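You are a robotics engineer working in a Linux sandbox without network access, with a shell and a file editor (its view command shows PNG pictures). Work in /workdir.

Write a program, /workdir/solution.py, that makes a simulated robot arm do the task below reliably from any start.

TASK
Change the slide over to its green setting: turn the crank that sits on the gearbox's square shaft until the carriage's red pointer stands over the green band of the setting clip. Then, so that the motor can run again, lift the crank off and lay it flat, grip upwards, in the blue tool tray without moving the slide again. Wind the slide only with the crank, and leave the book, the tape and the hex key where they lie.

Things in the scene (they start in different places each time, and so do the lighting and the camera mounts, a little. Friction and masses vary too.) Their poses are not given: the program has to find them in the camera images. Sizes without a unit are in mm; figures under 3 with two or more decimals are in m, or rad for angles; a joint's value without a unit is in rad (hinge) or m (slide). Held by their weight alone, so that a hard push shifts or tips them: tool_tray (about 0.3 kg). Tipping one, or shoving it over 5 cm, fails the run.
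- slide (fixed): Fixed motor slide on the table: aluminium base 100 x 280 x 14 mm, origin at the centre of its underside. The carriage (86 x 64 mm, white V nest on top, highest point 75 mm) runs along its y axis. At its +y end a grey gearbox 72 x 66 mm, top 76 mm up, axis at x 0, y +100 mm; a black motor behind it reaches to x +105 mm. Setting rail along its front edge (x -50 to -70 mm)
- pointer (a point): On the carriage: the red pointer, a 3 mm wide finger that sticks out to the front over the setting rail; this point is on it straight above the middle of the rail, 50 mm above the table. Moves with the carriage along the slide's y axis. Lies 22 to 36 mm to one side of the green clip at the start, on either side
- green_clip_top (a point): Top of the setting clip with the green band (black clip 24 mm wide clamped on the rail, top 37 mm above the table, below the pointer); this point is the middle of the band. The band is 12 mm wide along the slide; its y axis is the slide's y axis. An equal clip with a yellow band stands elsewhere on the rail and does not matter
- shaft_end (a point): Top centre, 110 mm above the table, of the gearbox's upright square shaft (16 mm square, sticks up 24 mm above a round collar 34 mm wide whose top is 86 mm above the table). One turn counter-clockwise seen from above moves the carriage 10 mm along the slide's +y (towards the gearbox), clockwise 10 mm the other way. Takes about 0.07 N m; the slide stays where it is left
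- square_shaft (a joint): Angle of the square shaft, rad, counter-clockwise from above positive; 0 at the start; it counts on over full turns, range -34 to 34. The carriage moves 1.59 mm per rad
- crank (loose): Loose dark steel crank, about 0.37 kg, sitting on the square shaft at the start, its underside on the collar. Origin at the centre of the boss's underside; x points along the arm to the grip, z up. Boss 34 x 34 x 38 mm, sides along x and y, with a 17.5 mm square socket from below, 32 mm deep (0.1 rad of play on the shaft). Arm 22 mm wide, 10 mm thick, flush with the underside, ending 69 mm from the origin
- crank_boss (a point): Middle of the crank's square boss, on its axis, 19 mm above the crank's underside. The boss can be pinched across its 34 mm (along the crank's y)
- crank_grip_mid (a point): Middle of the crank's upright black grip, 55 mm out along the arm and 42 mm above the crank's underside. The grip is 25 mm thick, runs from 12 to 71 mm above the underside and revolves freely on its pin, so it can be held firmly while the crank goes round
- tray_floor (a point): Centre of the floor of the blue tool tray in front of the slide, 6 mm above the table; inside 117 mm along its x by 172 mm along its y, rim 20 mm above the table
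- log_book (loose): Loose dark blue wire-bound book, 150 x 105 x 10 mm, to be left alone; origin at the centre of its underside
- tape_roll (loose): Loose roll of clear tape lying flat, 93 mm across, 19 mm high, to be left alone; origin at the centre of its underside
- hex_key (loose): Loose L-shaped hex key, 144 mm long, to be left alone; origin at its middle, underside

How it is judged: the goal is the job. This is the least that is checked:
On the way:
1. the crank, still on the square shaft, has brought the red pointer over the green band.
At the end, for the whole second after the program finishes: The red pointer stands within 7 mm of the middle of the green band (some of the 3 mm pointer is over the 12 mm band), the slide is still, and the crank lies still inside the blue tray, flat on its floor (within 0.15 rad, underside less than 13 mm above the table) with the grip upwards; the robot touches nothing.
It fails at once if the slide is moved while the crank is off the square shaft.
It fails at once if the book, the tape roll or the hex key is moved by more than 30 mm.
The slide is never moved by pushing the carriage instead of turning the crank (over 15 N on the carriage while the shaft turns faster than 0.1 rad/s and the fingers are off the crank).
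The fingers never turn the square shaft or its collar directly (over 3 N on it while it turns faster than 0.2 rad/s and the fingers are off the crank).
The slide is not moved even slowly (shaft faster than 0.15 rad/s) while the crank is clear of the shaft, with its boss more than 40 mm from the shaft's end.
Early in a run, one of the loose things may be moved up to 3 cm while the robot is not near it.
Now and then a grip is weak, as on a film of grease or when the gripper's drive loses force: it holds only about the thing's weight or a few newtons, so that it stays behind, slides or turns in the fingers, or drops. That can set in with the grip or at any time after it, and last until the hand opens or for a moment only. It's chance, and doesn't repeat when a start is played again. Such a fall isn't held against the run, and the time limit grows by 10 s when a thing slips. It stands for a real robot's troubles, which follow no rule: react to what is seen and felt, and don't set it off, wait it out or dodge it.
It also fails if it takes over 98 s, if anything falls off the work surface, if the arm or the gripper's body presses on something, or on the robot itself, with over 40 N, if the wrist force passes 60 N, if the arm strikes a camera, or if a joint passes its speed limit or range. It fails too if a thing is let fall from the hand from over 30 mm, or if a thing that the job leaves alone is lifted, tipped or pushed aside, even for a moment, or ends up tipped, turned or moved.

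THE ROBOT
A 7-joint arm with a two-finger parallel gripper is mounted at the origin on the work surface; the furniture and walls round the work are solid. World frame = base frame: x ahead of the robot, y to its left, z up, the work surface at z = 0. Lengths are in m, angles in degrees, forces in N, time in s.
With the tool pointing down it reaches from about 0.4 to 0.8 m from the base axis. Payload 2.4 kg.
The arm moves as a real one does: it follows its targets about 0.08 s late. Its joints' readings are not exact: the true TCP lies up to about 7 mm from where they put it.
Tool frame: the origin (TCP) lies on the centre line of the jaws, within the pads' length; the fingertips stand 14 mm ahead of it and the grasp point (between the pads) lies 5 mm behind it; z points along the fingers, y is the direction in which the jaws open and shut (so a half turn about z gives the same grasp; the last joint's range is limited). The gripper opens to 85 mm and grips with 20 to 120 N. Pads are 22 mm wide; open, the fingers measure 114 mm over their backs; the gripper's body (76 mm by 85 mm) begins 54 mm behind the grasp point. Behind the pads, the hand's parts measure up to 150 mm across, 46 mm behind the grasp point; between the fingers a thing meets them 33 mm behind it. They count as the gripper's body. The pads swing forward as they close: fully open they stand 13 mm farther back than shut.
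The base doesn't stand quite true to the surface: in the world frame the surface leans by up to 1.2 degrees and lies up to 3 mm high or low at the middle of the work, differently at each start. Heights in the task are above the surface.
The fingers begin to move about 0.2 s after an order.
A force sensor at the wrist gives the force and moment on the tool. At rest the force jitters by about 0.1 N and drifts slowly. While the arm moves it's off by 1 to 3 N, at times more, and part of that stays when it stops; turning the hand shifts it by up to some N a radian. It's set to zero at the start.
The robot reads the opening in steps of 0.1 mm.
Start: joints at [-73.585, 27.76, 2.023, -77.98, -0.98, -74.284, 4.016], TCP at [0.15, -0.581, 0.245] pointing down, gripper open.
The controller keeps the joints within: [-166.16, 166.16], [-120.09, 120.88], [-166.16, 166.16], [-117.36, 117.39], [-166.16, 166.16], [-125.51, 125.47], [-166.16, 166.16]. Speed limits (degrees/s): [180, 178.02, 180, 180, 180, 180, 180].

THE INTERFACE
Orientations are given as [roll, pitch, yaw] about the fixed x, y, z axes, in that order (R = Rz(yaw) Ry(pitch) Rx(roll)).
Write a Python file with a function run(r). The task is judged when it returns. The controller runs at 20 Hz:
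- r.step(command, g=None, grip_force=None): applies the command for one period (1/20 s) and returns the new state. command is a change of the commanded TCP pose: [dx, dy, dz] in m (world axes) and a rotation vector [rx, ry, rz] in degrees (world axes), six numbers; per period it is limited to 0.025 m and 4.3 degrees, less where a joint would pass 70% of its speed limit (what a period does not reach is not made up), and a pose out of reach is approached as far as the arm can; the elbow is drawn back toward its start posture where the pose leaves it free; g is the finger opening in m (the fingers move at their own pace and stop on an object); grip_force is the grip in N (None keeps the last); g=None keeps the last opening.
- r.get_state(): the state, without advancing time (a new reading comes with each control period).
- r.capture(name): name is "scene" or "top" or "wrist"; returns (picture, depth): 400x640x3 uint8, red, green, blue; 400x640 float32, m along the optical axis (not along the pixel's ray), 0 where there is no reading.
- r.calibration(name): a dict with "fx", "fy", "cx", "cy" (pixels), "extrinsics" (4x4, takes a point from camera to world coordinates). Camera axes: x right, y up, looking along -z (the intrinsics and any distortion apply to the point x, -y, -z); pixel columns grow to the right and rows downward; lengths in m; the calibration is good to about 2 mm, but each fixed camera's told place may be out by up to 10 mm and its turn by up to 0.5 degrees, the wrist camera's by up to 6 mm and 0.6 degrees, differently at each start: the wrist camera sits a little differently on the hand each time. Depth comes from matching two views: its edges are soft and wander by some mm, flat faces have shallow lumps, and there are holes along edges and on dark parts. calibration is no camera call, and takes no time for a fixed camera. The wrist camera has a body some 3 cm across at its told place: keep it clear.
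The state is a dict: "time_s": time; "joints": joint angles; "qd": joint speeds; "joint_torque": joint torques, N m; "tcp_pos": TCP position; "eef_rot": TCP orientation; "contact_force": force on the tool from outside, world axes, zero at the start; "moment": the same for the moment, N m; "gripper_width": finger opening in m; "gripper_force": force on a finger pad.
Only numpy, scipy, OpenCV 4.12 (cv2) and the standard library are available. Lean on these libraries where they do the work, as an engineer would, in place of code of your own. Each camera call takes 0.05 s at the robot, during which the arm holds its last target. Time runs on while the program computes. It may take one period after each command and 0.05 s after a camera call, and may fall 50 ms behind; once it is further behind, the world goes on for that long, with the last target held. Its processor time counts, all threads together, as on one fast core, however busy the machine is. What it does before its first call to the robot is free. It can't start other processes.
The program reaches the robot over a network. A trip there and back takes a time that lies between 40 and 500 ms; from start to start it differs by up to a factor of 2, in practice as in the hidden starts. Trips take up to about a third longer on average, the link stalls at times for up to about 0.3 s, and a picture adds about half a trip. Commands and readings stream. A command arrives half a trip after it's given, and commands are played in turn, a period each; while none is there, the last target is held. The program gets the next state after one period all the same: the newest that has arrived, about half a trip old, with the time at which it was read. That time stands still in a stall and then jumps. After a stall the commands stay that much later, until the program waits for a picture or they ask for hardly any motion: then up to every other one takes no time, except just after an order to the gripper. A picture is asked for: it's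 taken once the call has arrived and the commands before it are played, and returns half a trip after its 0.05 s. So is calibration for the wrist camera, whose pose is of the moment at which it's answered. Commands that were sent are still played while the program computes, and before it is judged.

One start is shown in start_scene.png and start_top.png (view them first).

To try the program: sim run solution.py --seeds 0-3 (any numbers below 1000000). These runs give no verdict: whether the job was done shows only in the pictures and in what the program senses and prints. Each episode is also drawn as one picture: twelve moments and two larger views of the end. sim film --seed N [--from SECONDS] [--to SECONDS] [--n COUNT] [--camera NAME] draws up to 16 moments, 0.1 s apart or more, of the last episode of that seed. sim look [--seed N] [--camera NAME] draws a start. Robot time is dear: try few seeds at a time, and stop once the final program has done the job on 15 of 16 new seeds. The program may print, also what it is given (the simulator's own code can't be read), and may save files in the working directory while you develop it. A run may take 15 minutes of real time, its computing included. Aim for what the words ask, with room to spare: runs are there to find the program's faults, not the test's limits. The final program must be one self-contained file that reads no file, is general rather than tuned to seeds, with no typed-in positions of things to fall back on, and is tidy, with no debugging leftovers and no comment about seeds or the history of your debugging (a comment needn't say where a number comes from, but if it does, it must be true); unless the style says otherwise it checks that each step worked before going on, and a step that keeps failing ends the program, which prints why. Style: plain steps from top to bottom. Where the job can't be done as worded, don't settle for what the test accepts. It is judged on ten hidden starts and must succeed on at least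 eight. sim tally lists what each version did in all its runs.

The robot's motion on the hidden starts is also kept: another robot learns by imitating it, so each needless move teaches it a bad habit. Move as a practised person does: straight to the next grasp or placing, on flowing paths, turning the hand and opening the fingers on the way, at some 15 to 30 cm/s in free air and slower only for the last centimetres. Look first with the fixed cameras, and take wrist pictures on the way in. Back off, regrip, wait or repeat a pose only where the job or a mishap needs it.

```bash
cd /workdir; ls -la; sim --help; nproc; python3 -V
```

View /workdir/start_scene.png

View /workdir/start_top.png

```text
total 784
drwxr-xr-x  3 agent agent   4096 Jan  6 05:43 .
drwxr-xr-x 23 root  root    4096 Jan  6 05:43 ..
drwxr-xr-x  2 agent agent   4096 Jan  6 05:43 pics
-rw-r--r--  1 agent agent 405801 Jan  1  1970 start_scene.png
-rw-r--r--  1 agent agent 376892 Jan  1  1970 start_top.png
usage: sim [-h] {run,look,film,tally} ...

positional arguments:
  {run,look,film,tally}

options:
  -h, --help            show this help message and exit
4
Python 3.13.15
```

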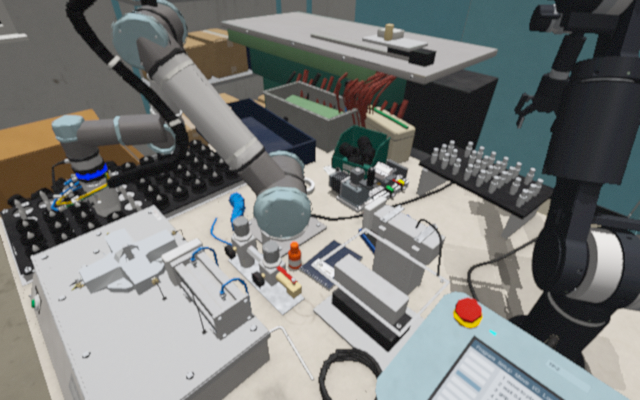

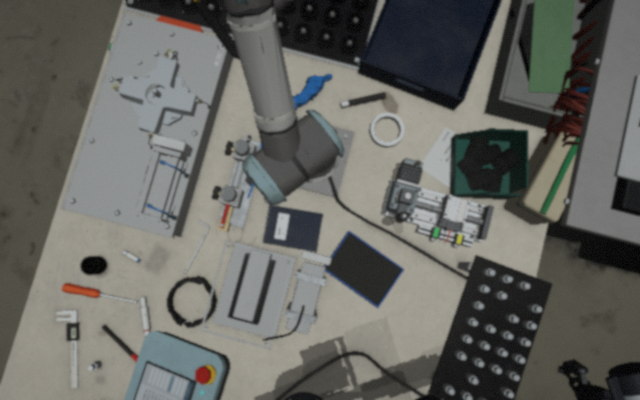

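```bash
cd /workdir; for c in run look film tally; do sim $c --help; done; ls pics; python3 -c "import cv2,scipy,numpy;print(cv2.__version__,scipy.__version__,numpy.__version__)"; python3 -c "import matplotlib"; 
python3 -c "
import cv2
a=cv2.imread('start_top.png');cv2.imwrite('z.png',cv2.resize(a[120:320,300:540],None,fx=5,fy=5,interpolation=cv2.INTER_CUBIC))"
```

View /workdir/z.png

```text
usage: sim run [-h] [--seeds SEEDS] [--film] program

positional arguments:
  program

options:
  -h, --help     show this help message and exit
  --seeds SEEDS
  --film
usage: sim look [-h] [--seed SEED] [--camera CAMERA]

options:
  -h, --help       show this help message and exit
  --seed SEED
  --camera CAMERA
usage: sim film [-h] [--seed SEED] [--from START] [--to STOP] [--n N]
                [--camera CAMERA]

options:
  -h, --help       show this help message and exit
  --seed SEED
  --from START
  --to STOP
  --n N
  --camera CAMERA
usage: sim tally [-h] [program]

positional arguments:
  program

options:
  -h, --help  show this help message and exit
4.12.0 1.16.1 2.3.5
Traceback (most recent call last):
  File "<string>", line 1, in <module>
    import matplotlib
ModuleNotFoundError: No module named 'matplotlib'
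```

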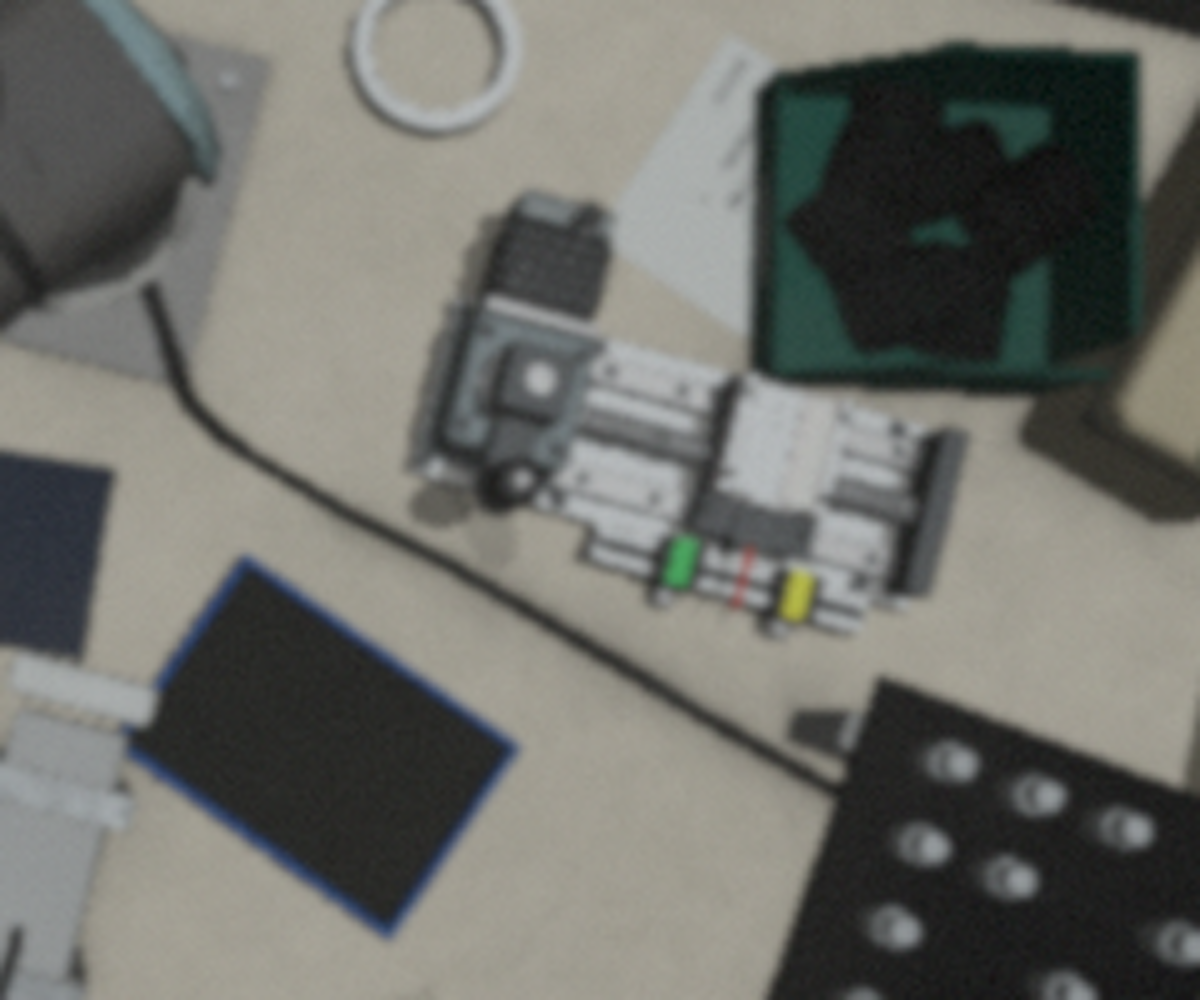

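```bash
cd /workdir; mkdir -p d; cat > cap.py <<'E'
import numpy as np, pickle, time, os
def run(r):
    out={}
    print(r.get_state())
    for n in ("top","scene","wrist"):
        out[n]=(r.capture(n), r.calibration(n))
        print(n, r.get_state()["time_s"], out[n][1])
    out['state']=r.get_state()
    k=len([f for f in os.listdir('d') if f.startswith('s')])
    pickle.dump(out,open('d/s%d.pkl'%time.time_ns(),'wb'))
E
time sim run cap.py --seeds 0-7; ls d pics
```

```text
seed 0: ran (1.98 s)
  peaks (forces smoothed over 0.04 s; joint_speed as a share of its limit): {'wrist_N': 0.02, 'joint_speed': 0.0}
  printed:
    {'time_s': 0.0, 'joints': array([-73.58446958,  27.76094664,   2.02668796, -77.98276777,
            -0.97446897, -74.28477225,   4.0165956 ]), 'qd': array([-0.1395514 , -0.07430142, -0.1288044 ,  0.01410227,  0.04435264,
            0.15414099,  0.01449704]), 'joint_torque': array([-1.77893810e-01, -3.87672037e+01, -1.55291388e+00,  1.67095582e+01,
           -6.39710439e-01,  3.40523576e-02,  2.81178585e-02]), 'tcp_pos': array([ 0.15013485, -0.58086169,  0.2452198 ]), 'eef_rot': array([-1.79994957e+02,  1.19017852e-02, -7.55084223e+01]), 'contact_force': array([0., 0., 0.]), 'moment': array([-0.00405777, -0.00262471, -0.00610352]), 'gripper_force': 0.0, 'gripper_width': 0.085384}
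    top 0.1333 {'fx': 527.9171110447087, 'fy': 527.9171110447087, 'cx': 317.04491223508364, 'cy': 199.28518619517567, 'extrinsics': array([[-1.94855477e-04,  9.92965345e-01, -1.18405178e-01,
             4.47043727e-01],
           [-9.99954962e-01, -1.31698675e-03, -9.39887529e-03,
            -3.07027261e-02],
           [-9.48869549e-03,  1.18398014e-01,  9.92920881e-01,
             1.41032650e+00],
           [ 0.00000000e+00,  0.00000000e+00,  0.00000000e+00,
             1.00000000e+00]])}
    scene 0.3583 {'fx': 335.68792047186554, 'fy': 335.68792047186554, 'cx': 318.5217924079099, 'cy': 204.00525394400125, 'extrinsics': array([[-0.88879966,  0.27823684, -0.3641695 ,  0.23248392],
           [-0.45768724, -0.57982464,  0.67403693,  0.56699624],
           [-0.02361254,  0.76575952,  0.64269339,  0.68857369],
           [ 0.        ,  0.        ,  0.        ,  1.        ]])}
    wrist 0.6333 {'fx': 448.58454470175786, 'fy': 448.58454470175786, 'cx': 329.49161344679544, 'cy': 192.19428652738642, 'extrinsics': array([[-9.68524648e-01,  2.37846915e-01,  7.34087905e-02,
             1.84083171e-01],
           [-2.48916719e-01, -9.26259944e-01, -2.82989370e-01,
            -6.48221233e-01],
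           [ 6.87473547e-04, -2.92354855e-01,  9.56309660e-01,
             3.75132671e-01],
           [ 0.00000000e+00,  0.00000000e+00,  0.00000000e+00,
             1.00000000e+00]])}
seed 1: ran (2.06 s)
  peaks (forces smoothed over 0.04 s; joint_speed as a share of its limit): {'wrist_N': 0.03, 'joint_speed': 0.0}
  printed:
    {'time_s': 0.0, 'joints': array([-73.58712316,  27.81808371,   2.02585105, -77.98268524,
            -0.97479038, -74.28414285,   4.01638413]), 'qd': array([-0.12048397, -0.01216343,  0.15357378,  0.12435927,  0.07088054,
            0.09927142,  0.06007167]), 'joint_torque': array([ 5.31803120e-01, -3.48610107e+01, -1.26782099e+00,  1.66920839e+01,
           -5.71428517e-01,  2.85378648e-02,  2.75781353e-02]), 'tcp_pos': array([ 0.15009333, -0.58085227,  0.24462333]), 'eef_rot': array([-1.79997525e+02,  6.82618105e-02, -7.55115208e+01]), 'contact_force': array([0., 0., 0.]), 'moment': array([ 0.00602302, -0.01378039,  0.00407707]), 'gripper_force': 0.0, 'gripper_width': 0.085384}
    top 0.15 {'fx': 527.9171110447087, 'fy': 527.9171110447087, 'cx': 317.04491223508364, 'cy': 199.28518619517567, 'extrinsics': array([[-0.01904034,  0.99676087, -0.07813604,  0.46458267],
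           [-0.99981218, -0.01869946,  0.0050921 , -0.0226504 ],
           [ 0.0036145 ,  0.07821832,  0.9969297 ,  1.40196679],
           [ 0.        ,  0.        ,  0.        ,  1.        ]])}
    scene 0.3833 {'fx': 335.68792047186554, 'fy': 335.68792047186554, 'cx': 318.5217924079099, 'cy': 204.00525394400125, 'extrinsics': array([[-0.86101444,  0.33343031, -0.38402911,  0.26141139],
           [-0.50849026, -0.55016566,  0.66238614,  0.59492091],
           [ 0.00957999,  0.76559909,  0.64324665,  0.68260693],
           [ 0.        ,  0.        ,  0.        ,  1.        ]])}
    wrist 0.7083 {'fx': 448.58454470175786, 'fy': 448.58454470175786, 'cx': 329.49161344679544, 'cy': 192.19428652738642, 'extrinsics': array([[-9.68538724e-01,  2.37707117e-01,  7.36754167e-02,
             1.84068150e-01],
           [-2.48861812e-01, -9.25991141e-01, -2.83915842e-01,
            -6.48338471e-01],
           [ 7.33967153e-04, -2.93318485e-01,  9.56014502e-01,
             3.74455090e-01],
           [ 0.00000000e+00,  0.00000000e+00,  0.00000000e+00,
             1.00000000e+00]])}
seed 2: ran (1.91 s)
  peaks (forces smoothed over 0.04 s; joint_speed as a share of its limit): {'wrist_N': 0.02, 'joint_speed': 0.0}
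  printed:
    {'time_s': 0.0, 'joints': array([-73.58356844,  27.81765998,   2.02677972, -77.98255932,
            -0.97448605, -74.28448888,   4.01647073]), 'qd': array([ 8.43287223e-02,  5.19690746e-02,  7.71718988e-02, -1.03651365e-01,
            7.12163662e-02,  8.34009441e-02,  2.49146225e-05]), 'joint_torque': array([-3.53824076e-01, -3.46017966e+01, -1.65194596e+00,  1.67123960e+01,
           -6.40750190e-01,  3.75793323e-02, -4.94883099e-03]), 'tcp_pos': array([ 0.15013935, -0.58084056,  0.24462766]), 'eef_rot': array([-1.79996801e+02,  6.80927842e-02, -7.55073153e+01]), 'contact_force': array([0., 0., 0.]), 'moment': array([ 0.00151688,  0.00791364, -0.00431007]), 'gripper_force': 0.0, 'gripper_width': 0.085384}
    top 0.2167 {'fx': 527.9171110447087, 'fy': 527.9171110447087, 'cx': 317.04491223508364, 'cy': 199.28518619517567, 'extrinsics': array([[-0.02985635,  0.99223444, -0.12074527,  0.42612218],
           [-0.99932823, -0.03219949, -0.01750089, -0.05350042],
           [-0.02125292,  0.12014165,  0.99252924,  1.43185925],
           [ 0.        ,  0.        ,  0.        ,  1.        ]])}
    scene 0.3667 {'fx': 335.68792047186554, 'fy': 335.68792047186554, 'cx': 318.5217924079099, 'cy': 204.00525394400125, 'extrinsics': array([[-0.86848803,  0.31527154, -0.38253418,  0.22387965],
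           [-0.49561845, -0.56709756,  0.65784703,  0.56801561],
           [-0.00953375,  0.76092327,  0.64877183,  0.69020373],
           [ 0.        ,  0.        ,  0.        ,  1.        ]])}
    wrist 0.575 {'fx': 448.58454470175786, 'fy': 448.58454470175786, 'cx': 329.49161344679544, 'cy': 192.19428652738642, 'extrinsics': array([[-9.68521131e-01,  2.37776387e-01,  7.36831580e-02,
             1.84100430e-01],
           [-2.48930310e-01, -9.25972983e-01, -2.83915016e-01,
            -6.48324130e-01],
           [ 7.20326777e-04, -2.93319664e-01,  9.56014150e-01,
             3.74467901e-01],
           [ 0.00000000e+00,  0.00000000e+00,  0.00000000e+00,
             1.00000000e+00]])}
seed 3: ran (2.07 s)
  peaks (forces smoothed over 0.04 s; joint_speed as a share of its limit): {'wrist_N': 0.02, 'joint_speed': 0.0}
  printed:
    {'time_s': 0.0, 'joints': array([-73.58213893,  27.76103299,   2.02728311, -77.98274734,
            -0.97400927, -74.28429962,   4.01648947]), 'qd': array([ 0.01189776,  0.06354259, -0.03844481, -0.05469874,  0.01151712,
           -0.10960456, -0.01122616]), 'joint_torque': array([-7.06271450e-01, -3.91120111e+01, -1.87853869e+00,  1.66122692e+01,
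           -6.66539695e-01,  2.98939108e-02,  3.39838491e-02]), 'tcp_pos': array([ 0.1501671 , -0.58085647,  0.24521821]), 'eef_rot': array([-1.79994207e+02,  1.15362500e-02, -7.55055837e+01]), 'contact_force': array([0., 0., 0.]), 'moment': array([-0.00400858, -0.00557265, -0.00852155]), 'gripper_force': 0.0, 'gripper_width': 0.085384}
    top 0.1583 {'fx': 527.9171110447087, 'fy': 527.9171110447087, 'cx': 317.04491223508364, 'cy': 199.28518619517567, 'extrinsics': array([[-0.01221243,  0.99248365, -0.12176641,  0.41766502],
           [-0.99989647, -0.01304795, -0.00606661, -0.04200169],
           [-0.00760981,  0.12167972,  0.99254024,  1.42169064],
           [ 0.        ,  0.        ,  0.        ,  1.        ]])}
    scene 0.3833 {'fx': 335.68792047186554, 'fy': 335.68792047186554, 'cx': 318.5217924079099, 'cy': 204.00525394400125, 'extrinsics': array([[-0.8599015 ,  0.32121191, -0.39672701,  0.22355859],
           [-0.51045459, -0.5446754 ,  0.66540576,  0.58618267],
           [-0.00235119,  0.77469453,  0.63233128,  0.68228333],
           [ 0.        ,  0.        ,  0.        ,  1.        ]])}
    wrist 0.7167 {'fx': 448.58454470175786, 'fy': 448.58454470175786, 'cx': 329.49161344679544, 'cy': 192.19428652738642, 'extrinsics': array([[-9.68512453e-01,  2.37895902e-01,  7.34109569e-02,
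             1.84109042e-01],
           [-2.48964198e-01, -9.26248578e-01, -2.82984805e-01,
            -6.48211782e-01],
           [ 6.75868911e-04, -2.92351008e-01,  9.56310845e-01,
             3.75135630e-01],
           [ 0.00000000e+00,  0.00000000e+00,  0.00000000e+00,
             1.00000000e+00]])}
seed 4: ran (2.13 s)
  peaks (forces smoothed over 0.04 s; joint_speed as a share of its limit): {'wrist_N': 0.03, 'joint_speed': 0.0}
  printed:
    {'time_s': 0.0, 'joints': array([-73.5866362 ,  27.81830867,   2.02607551, -78.02887478,
            -0.97471334, -74.28387439,   4.01626364]), 'qd': array([-0.04081757, -0.0616986 , -0.06588645,  0.03663181,  0.03160678,
           -0.05815092,  0.02379898]), 'joint_torque': array([ 4.22066763e-01, -3.50348001e+01, -1.38124797e+00,  1.42465818e+01,
           -6.12012167e-01,  4.77299045e-02, -1.23257115e-02]), 'tcp_pos': array([ 0.15000278, -0.580536  ,  0.24430561]), 'eef_rot': array([ 1.79999672e+02,  1.14313653e-01, -7.55099783e+01]), 'contact_force': array([0., 0., 0.]), 'moment': array([ 0.01582807, -0.01136838,  0.01699754]), 'gripper_force': 0.0, 'gripper_width': 0.085384}
    top 0.1833 {'fx': 527.9171110447087, 'fy': 527.9171110447087, 'cx': 317.04491223508364, 'cy': 199.28518619517567, 'extrinsics': array([[-0.03532349,  0.9934047 , -0.10908418,  0.46080043],
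           [-0.99934165, -0.03420709,  0.01208929, -0.02163112],
           [ 0.0082781 ,  0.10943939,  0.993959  ,  1.39924928],
           [ 0.        ,  0.        ,  0.        ,  1.        ]])}
    scene 0.3917 {'fx': 335.68792047186554, 'fy': 335.68792047186554, 'cx': 318.5217924079099, 'cy': 204.00525394400125, 'extrinsics': array([[-0.86883144,  0.33278568, -0.36658644,  0.25152017],
           [-0.49467788, -0.55261959,  0.67074987,  0.60221522],
           [ 0.0206331 ,  0.76411077,  0.64475499,  0.70789362],
           [ 0.        ,  0.        ,  0.        ,  1.        ]])}
    wrist 0.7417 {'fx': 448.58454470175786, 'fy': 448.58454470175786, 'cx': 329.49161344679544, 'cy': 192.19428652738642, 'extrinsics': array([[-9.68532366e-01,  2.37652032e-01,  7.39362459e-02,
             1.84008562e-01],
           [-2.48886392e-01, -9.25745561e-01, -2.84694082e-01,
            -6.48108330e-01],
           [ 7.88024260e-04, -2.94137158e-01,  9.55762895e-01,
             3.74052326e-01],
           [ 0.00000000e+00,  0.00000000e+00,  0.00000000e+00,
             1.00000000e+00]])}
seed 5: ran (2.09 s)
  peaks (forces smoothed over 0.04 s; joint_speed as a share of its limit): {'wrist_N': 0.02, 'joint_speed': 0.0}
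  printed:
    {'time_s': 0.0, 'joints': array([-73.5839348 ,  27.76093032,   2.02656496, -77.98292527,
            -0.97435557, -74.28496353,   4.0162338 ]), 'qd': array([-0.06898894, -0.12489848,  0.03770535,  0.00992965,  0.06110069,
           -0.17069983, -0.06928542]), 'joint_torque': array([ -0.25609858, -38.59715716,  -1.55955521,  16.70257998,
            -0.65632905,   0.0417545 ,   0.04051617]), 'tcp_pos': array([ 0.15013899, -0.58085821,  0.24521891]), 'eef_rot': array([-1.79994928e+02,  1.22390703e-02, -7.55076627e+01]), 'contact_force': array([0., 0., 0.]), 'moment': array([-0.00133765,  0.00358048,  0.00573954]), 'gripper_force': 0.0, 'gripper_width': 0.085384}
    top 0.1167 {'fx': 527.9171110447087, 'fy': 527.9171110447087, 'cx': 317.04491223508364, 'cy': 199.28518619517567, 'extrinsics': array([[-0.02247533,  0.99164775, -0.12700239,  0.420601  ],
           [-0.99962622, -0.02426841, -0.01258864, -0.0515961 ],
           [-0.01556565,  0.12667198,  0.99182252,  1.42495922],
           [ 0.        ,  0.        ,  0.        ,  1.        ]])}
    scene 0.475 {'fx': 335.68792047186554, 'fy': 335.68792047186554, 'cx': 318.5217924079099, 'cy': 204.00525394400125, 'extrinsics': array([[-0.86040061,  0.30488514, -0.40835749,  0.24130882],
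           [-0.50937408, -0.53930111,  0.67059105,  0.59306483],
           [-0.0157744 ,  0.78498367,  0.6193156 ,  0.68877536],
           [ 0.        ,  0.        ,  0.        ,  1.        ]])}
    wrist 0.75 {'fx': 448.58454470175786, 'fy': 448.58454470175786, 'cx': 329.49161344679544, 'cy': 192.19428652738642, 'extrinsics': array([[-9.68522997e-01,  2.37852837e-01,  7.34113850e-02,
             1.84069677e-01],
           [-2.48923144e-01, -9.26257001e-01, -2.82993349e-01,
            -6.48219412e-01],
           [ 6.87038255e-04, -2.92359360e-01,  9.56308283e-01,
             3.75143454e-01],
           [ 0.00000000e+00,  0.00000000e+00,  0.00000000e+00,
             1.00000000e+00]])}
seed 6: ran (2.04 s)
  peaks (forces smoothed over 0.04 s; joint_speed as a share of its limit): {'wrist_N': 0.02, 'joint_speed': 0.0}
  printed:
    {'time_s': 0.0, 'joints': array([-73.58665365,  27.76090765,   2.02596134, -77.98283072,
            -0.97486231, -74.28425797,   4.01640859]), 'qd': array([ 0.0059088 , -0.06873182, -0.03617612,  0.02492797,  0.02687089,
            0.01949111, -0.00412174]), 'joint_torque': array([ 4.17159596e-01, -3.88536644e+01, -1.32155168e+00,  1.66917924e+01,
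           -6.32255948e-01,  4.47748809e-02,  6.34875498e-03]), 'tcp_pos': array([ 0.15010469, -0.58087116,  0.24522066]), 'eef_rot': array([-1.79995640e+02,  1.13749075e-02, -7.55109549e+01]), 'contact_force': array([0., 0., 0.]), 'moment': array([0.00696346, 0.00253408, 0.0032297 ]), 'gripper_force': 0.0, 'gripper_width': 0.085384}
    top 0.15 {'fx': 527.9171110447087, 'fy': 527.9171110447087, 'cx': 317.04491223508364, 'cy': 199.28518619517567, 'extrinsics': array([[ 0.02532283,  0.99470057, -0.09964701,  0.44649623],
           [-0.99967239,  0.02482512, -0.00623176, -0.04980507],
           [-0.00372498,  0.09977217,  0.99500334,  1.43418645],
           [ 0.        ,  0.        ,  0.        ,  1.        ]])}
    scene 0.3917 {'fx': 335.68792047186554, 'fy': 335.68792047186554, 'cx': 318.5217924079099, 'cy': 204.00525394400125, 'extrinsics': array([[-0.87836695,  0.29917871, -0.37277823,  0.2610292 ],
           [-0.47790646, -0.56399972,  0.67343131,  0.60339835],
           [-0.0087705 ,  0.76967293,  0.63837815,  0.71321294],
           [ 0.        ,  0.        ,  0.        ,  1.        ]])}
    wrist 0.6917 {'fx': 448.58454470175786, 'fy': 448.58454470175786, 'cx': 329.49161344679544, 'cy': 192.19428652738642, 'extrinsics': array([[-9.68535977e-01,  2.37802354e-01,  7.34036927e-02,
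             1.84045677e-01],
           [-2.48872610e-01, -9.26272461e-01, -2.82987195e-01,
            -6.48229849e-01],
           [ 6.96797848e-04, -2.92351448e-01,  9.56310695e-01,
             3.75137774e-01],
           [ 0.00000000e+00,  0.00000000e+00,  0.00000000e+00,
             1.00000000e+00]])}
seed 7: ran (1.99 s)
  peaks (forces smoothed over 0.04 s; joint_speed as a share of its limit): {'wrist_N': 0.02, 'joint_speed': 0.0}
  printed:
    {'time_s': 0.0, 'joints': array([-73.58291009,  27.7610473 ,   2.02693341, -77.98299279,
            -0.97423613, -74.28477821,   4.01641005]), 'qd': array([ 0.01116537,  0.00455572,  0.09072785, -0.05443804,  0.06327093,
            0.03136122, -0.07142851]), 'joint_torque': array([-7.50090395e-01, -3.87080697e+01, -1.76283576e+00,  1.67557113e+01,
           -6.71088685e-01,  5.70479294e-03,  3.03652408e-02]), 'tcp_pos': array([ 0.15015358, -0.58085527,  0.24521684]), 'eef_rot': array([-1.79994638e+02,  1.22522469e-02, -7.55065194e+01]), 'contact_force': array([0., 0., 0.]), 'moment': array([-0.00850012,  0.0056924 ,  0.01542107]), 'gripper_force': 0.0, 'gripper_width': 0.085384}
    top 0.1333 {'fx': 527.9171110447087, 'fy': 527.9171110447087, 'cx': 317.04491223508364, 'cy': 199.28518619517567, 'extrinsics': array([[-0.01413887,  0.99334134, -0.11433758,  0.42859902],
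           [-0.99985555, -0.01296685,  0.01098784, -0.04007219],
           [ 0.00943207,  0.11447642,  0.99338119,  1.39760467],
           [ 0.        ,  0.        ,  0.        ,  1.        ]])}
    scene 0.35 {'fx': 335.68792047186554, 'fy': 335.68792047186554, 'cx': 318.5217924079099, 'cy': 204.00525394400125, 'extrinsics': array([[-0.86211318,  0.29309761, -0.4133457 ,  0.21089304],
           [-0.50609894, -0.53829923,  0.67386779,  0.57358648],
           [-0.02499463,  0.79014412,  0.61241124,  0.68130906],
           [ 0.        ,  0.        ,  0.        ,  1.        ]])}
    wrist 0.6417 {'fx': 448.58454470175786, 'fy': 448.58454470175786, 'cx': 329.49161344679544, 'cy': 192.19428652738642, 'extrinsics': array([[-9.68516606e-01,  2.37878436e-01,  7.34127663e-02,
             1.84093954e-01],
           [-2.48948027e-01, -9.26251138e-01, -2.82990652e-01,
            -6.48216190e-01],
           [ 6.81284696e-04, -2.92357109e-01,  9.56308976e-01,
             3.75139583e-01],
           [ 0.00000000e+00,  0.00000000e+00,  0.00000000e+00,
             1.00000000e+00]])}
8 run
d:
s1799214235425237753.pkl
s1799214235655026262.pkl
s1799214235819554285.pkl
s1799214235850361987.pkl
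s1799214242709448454.pkl
s1799214242780265413.pkl
s1799214242794581197.pkl
s1799214243208635032.pkl

pics:

real	0m15.701s
user	0m0.032s
sys	0m0.000s
```

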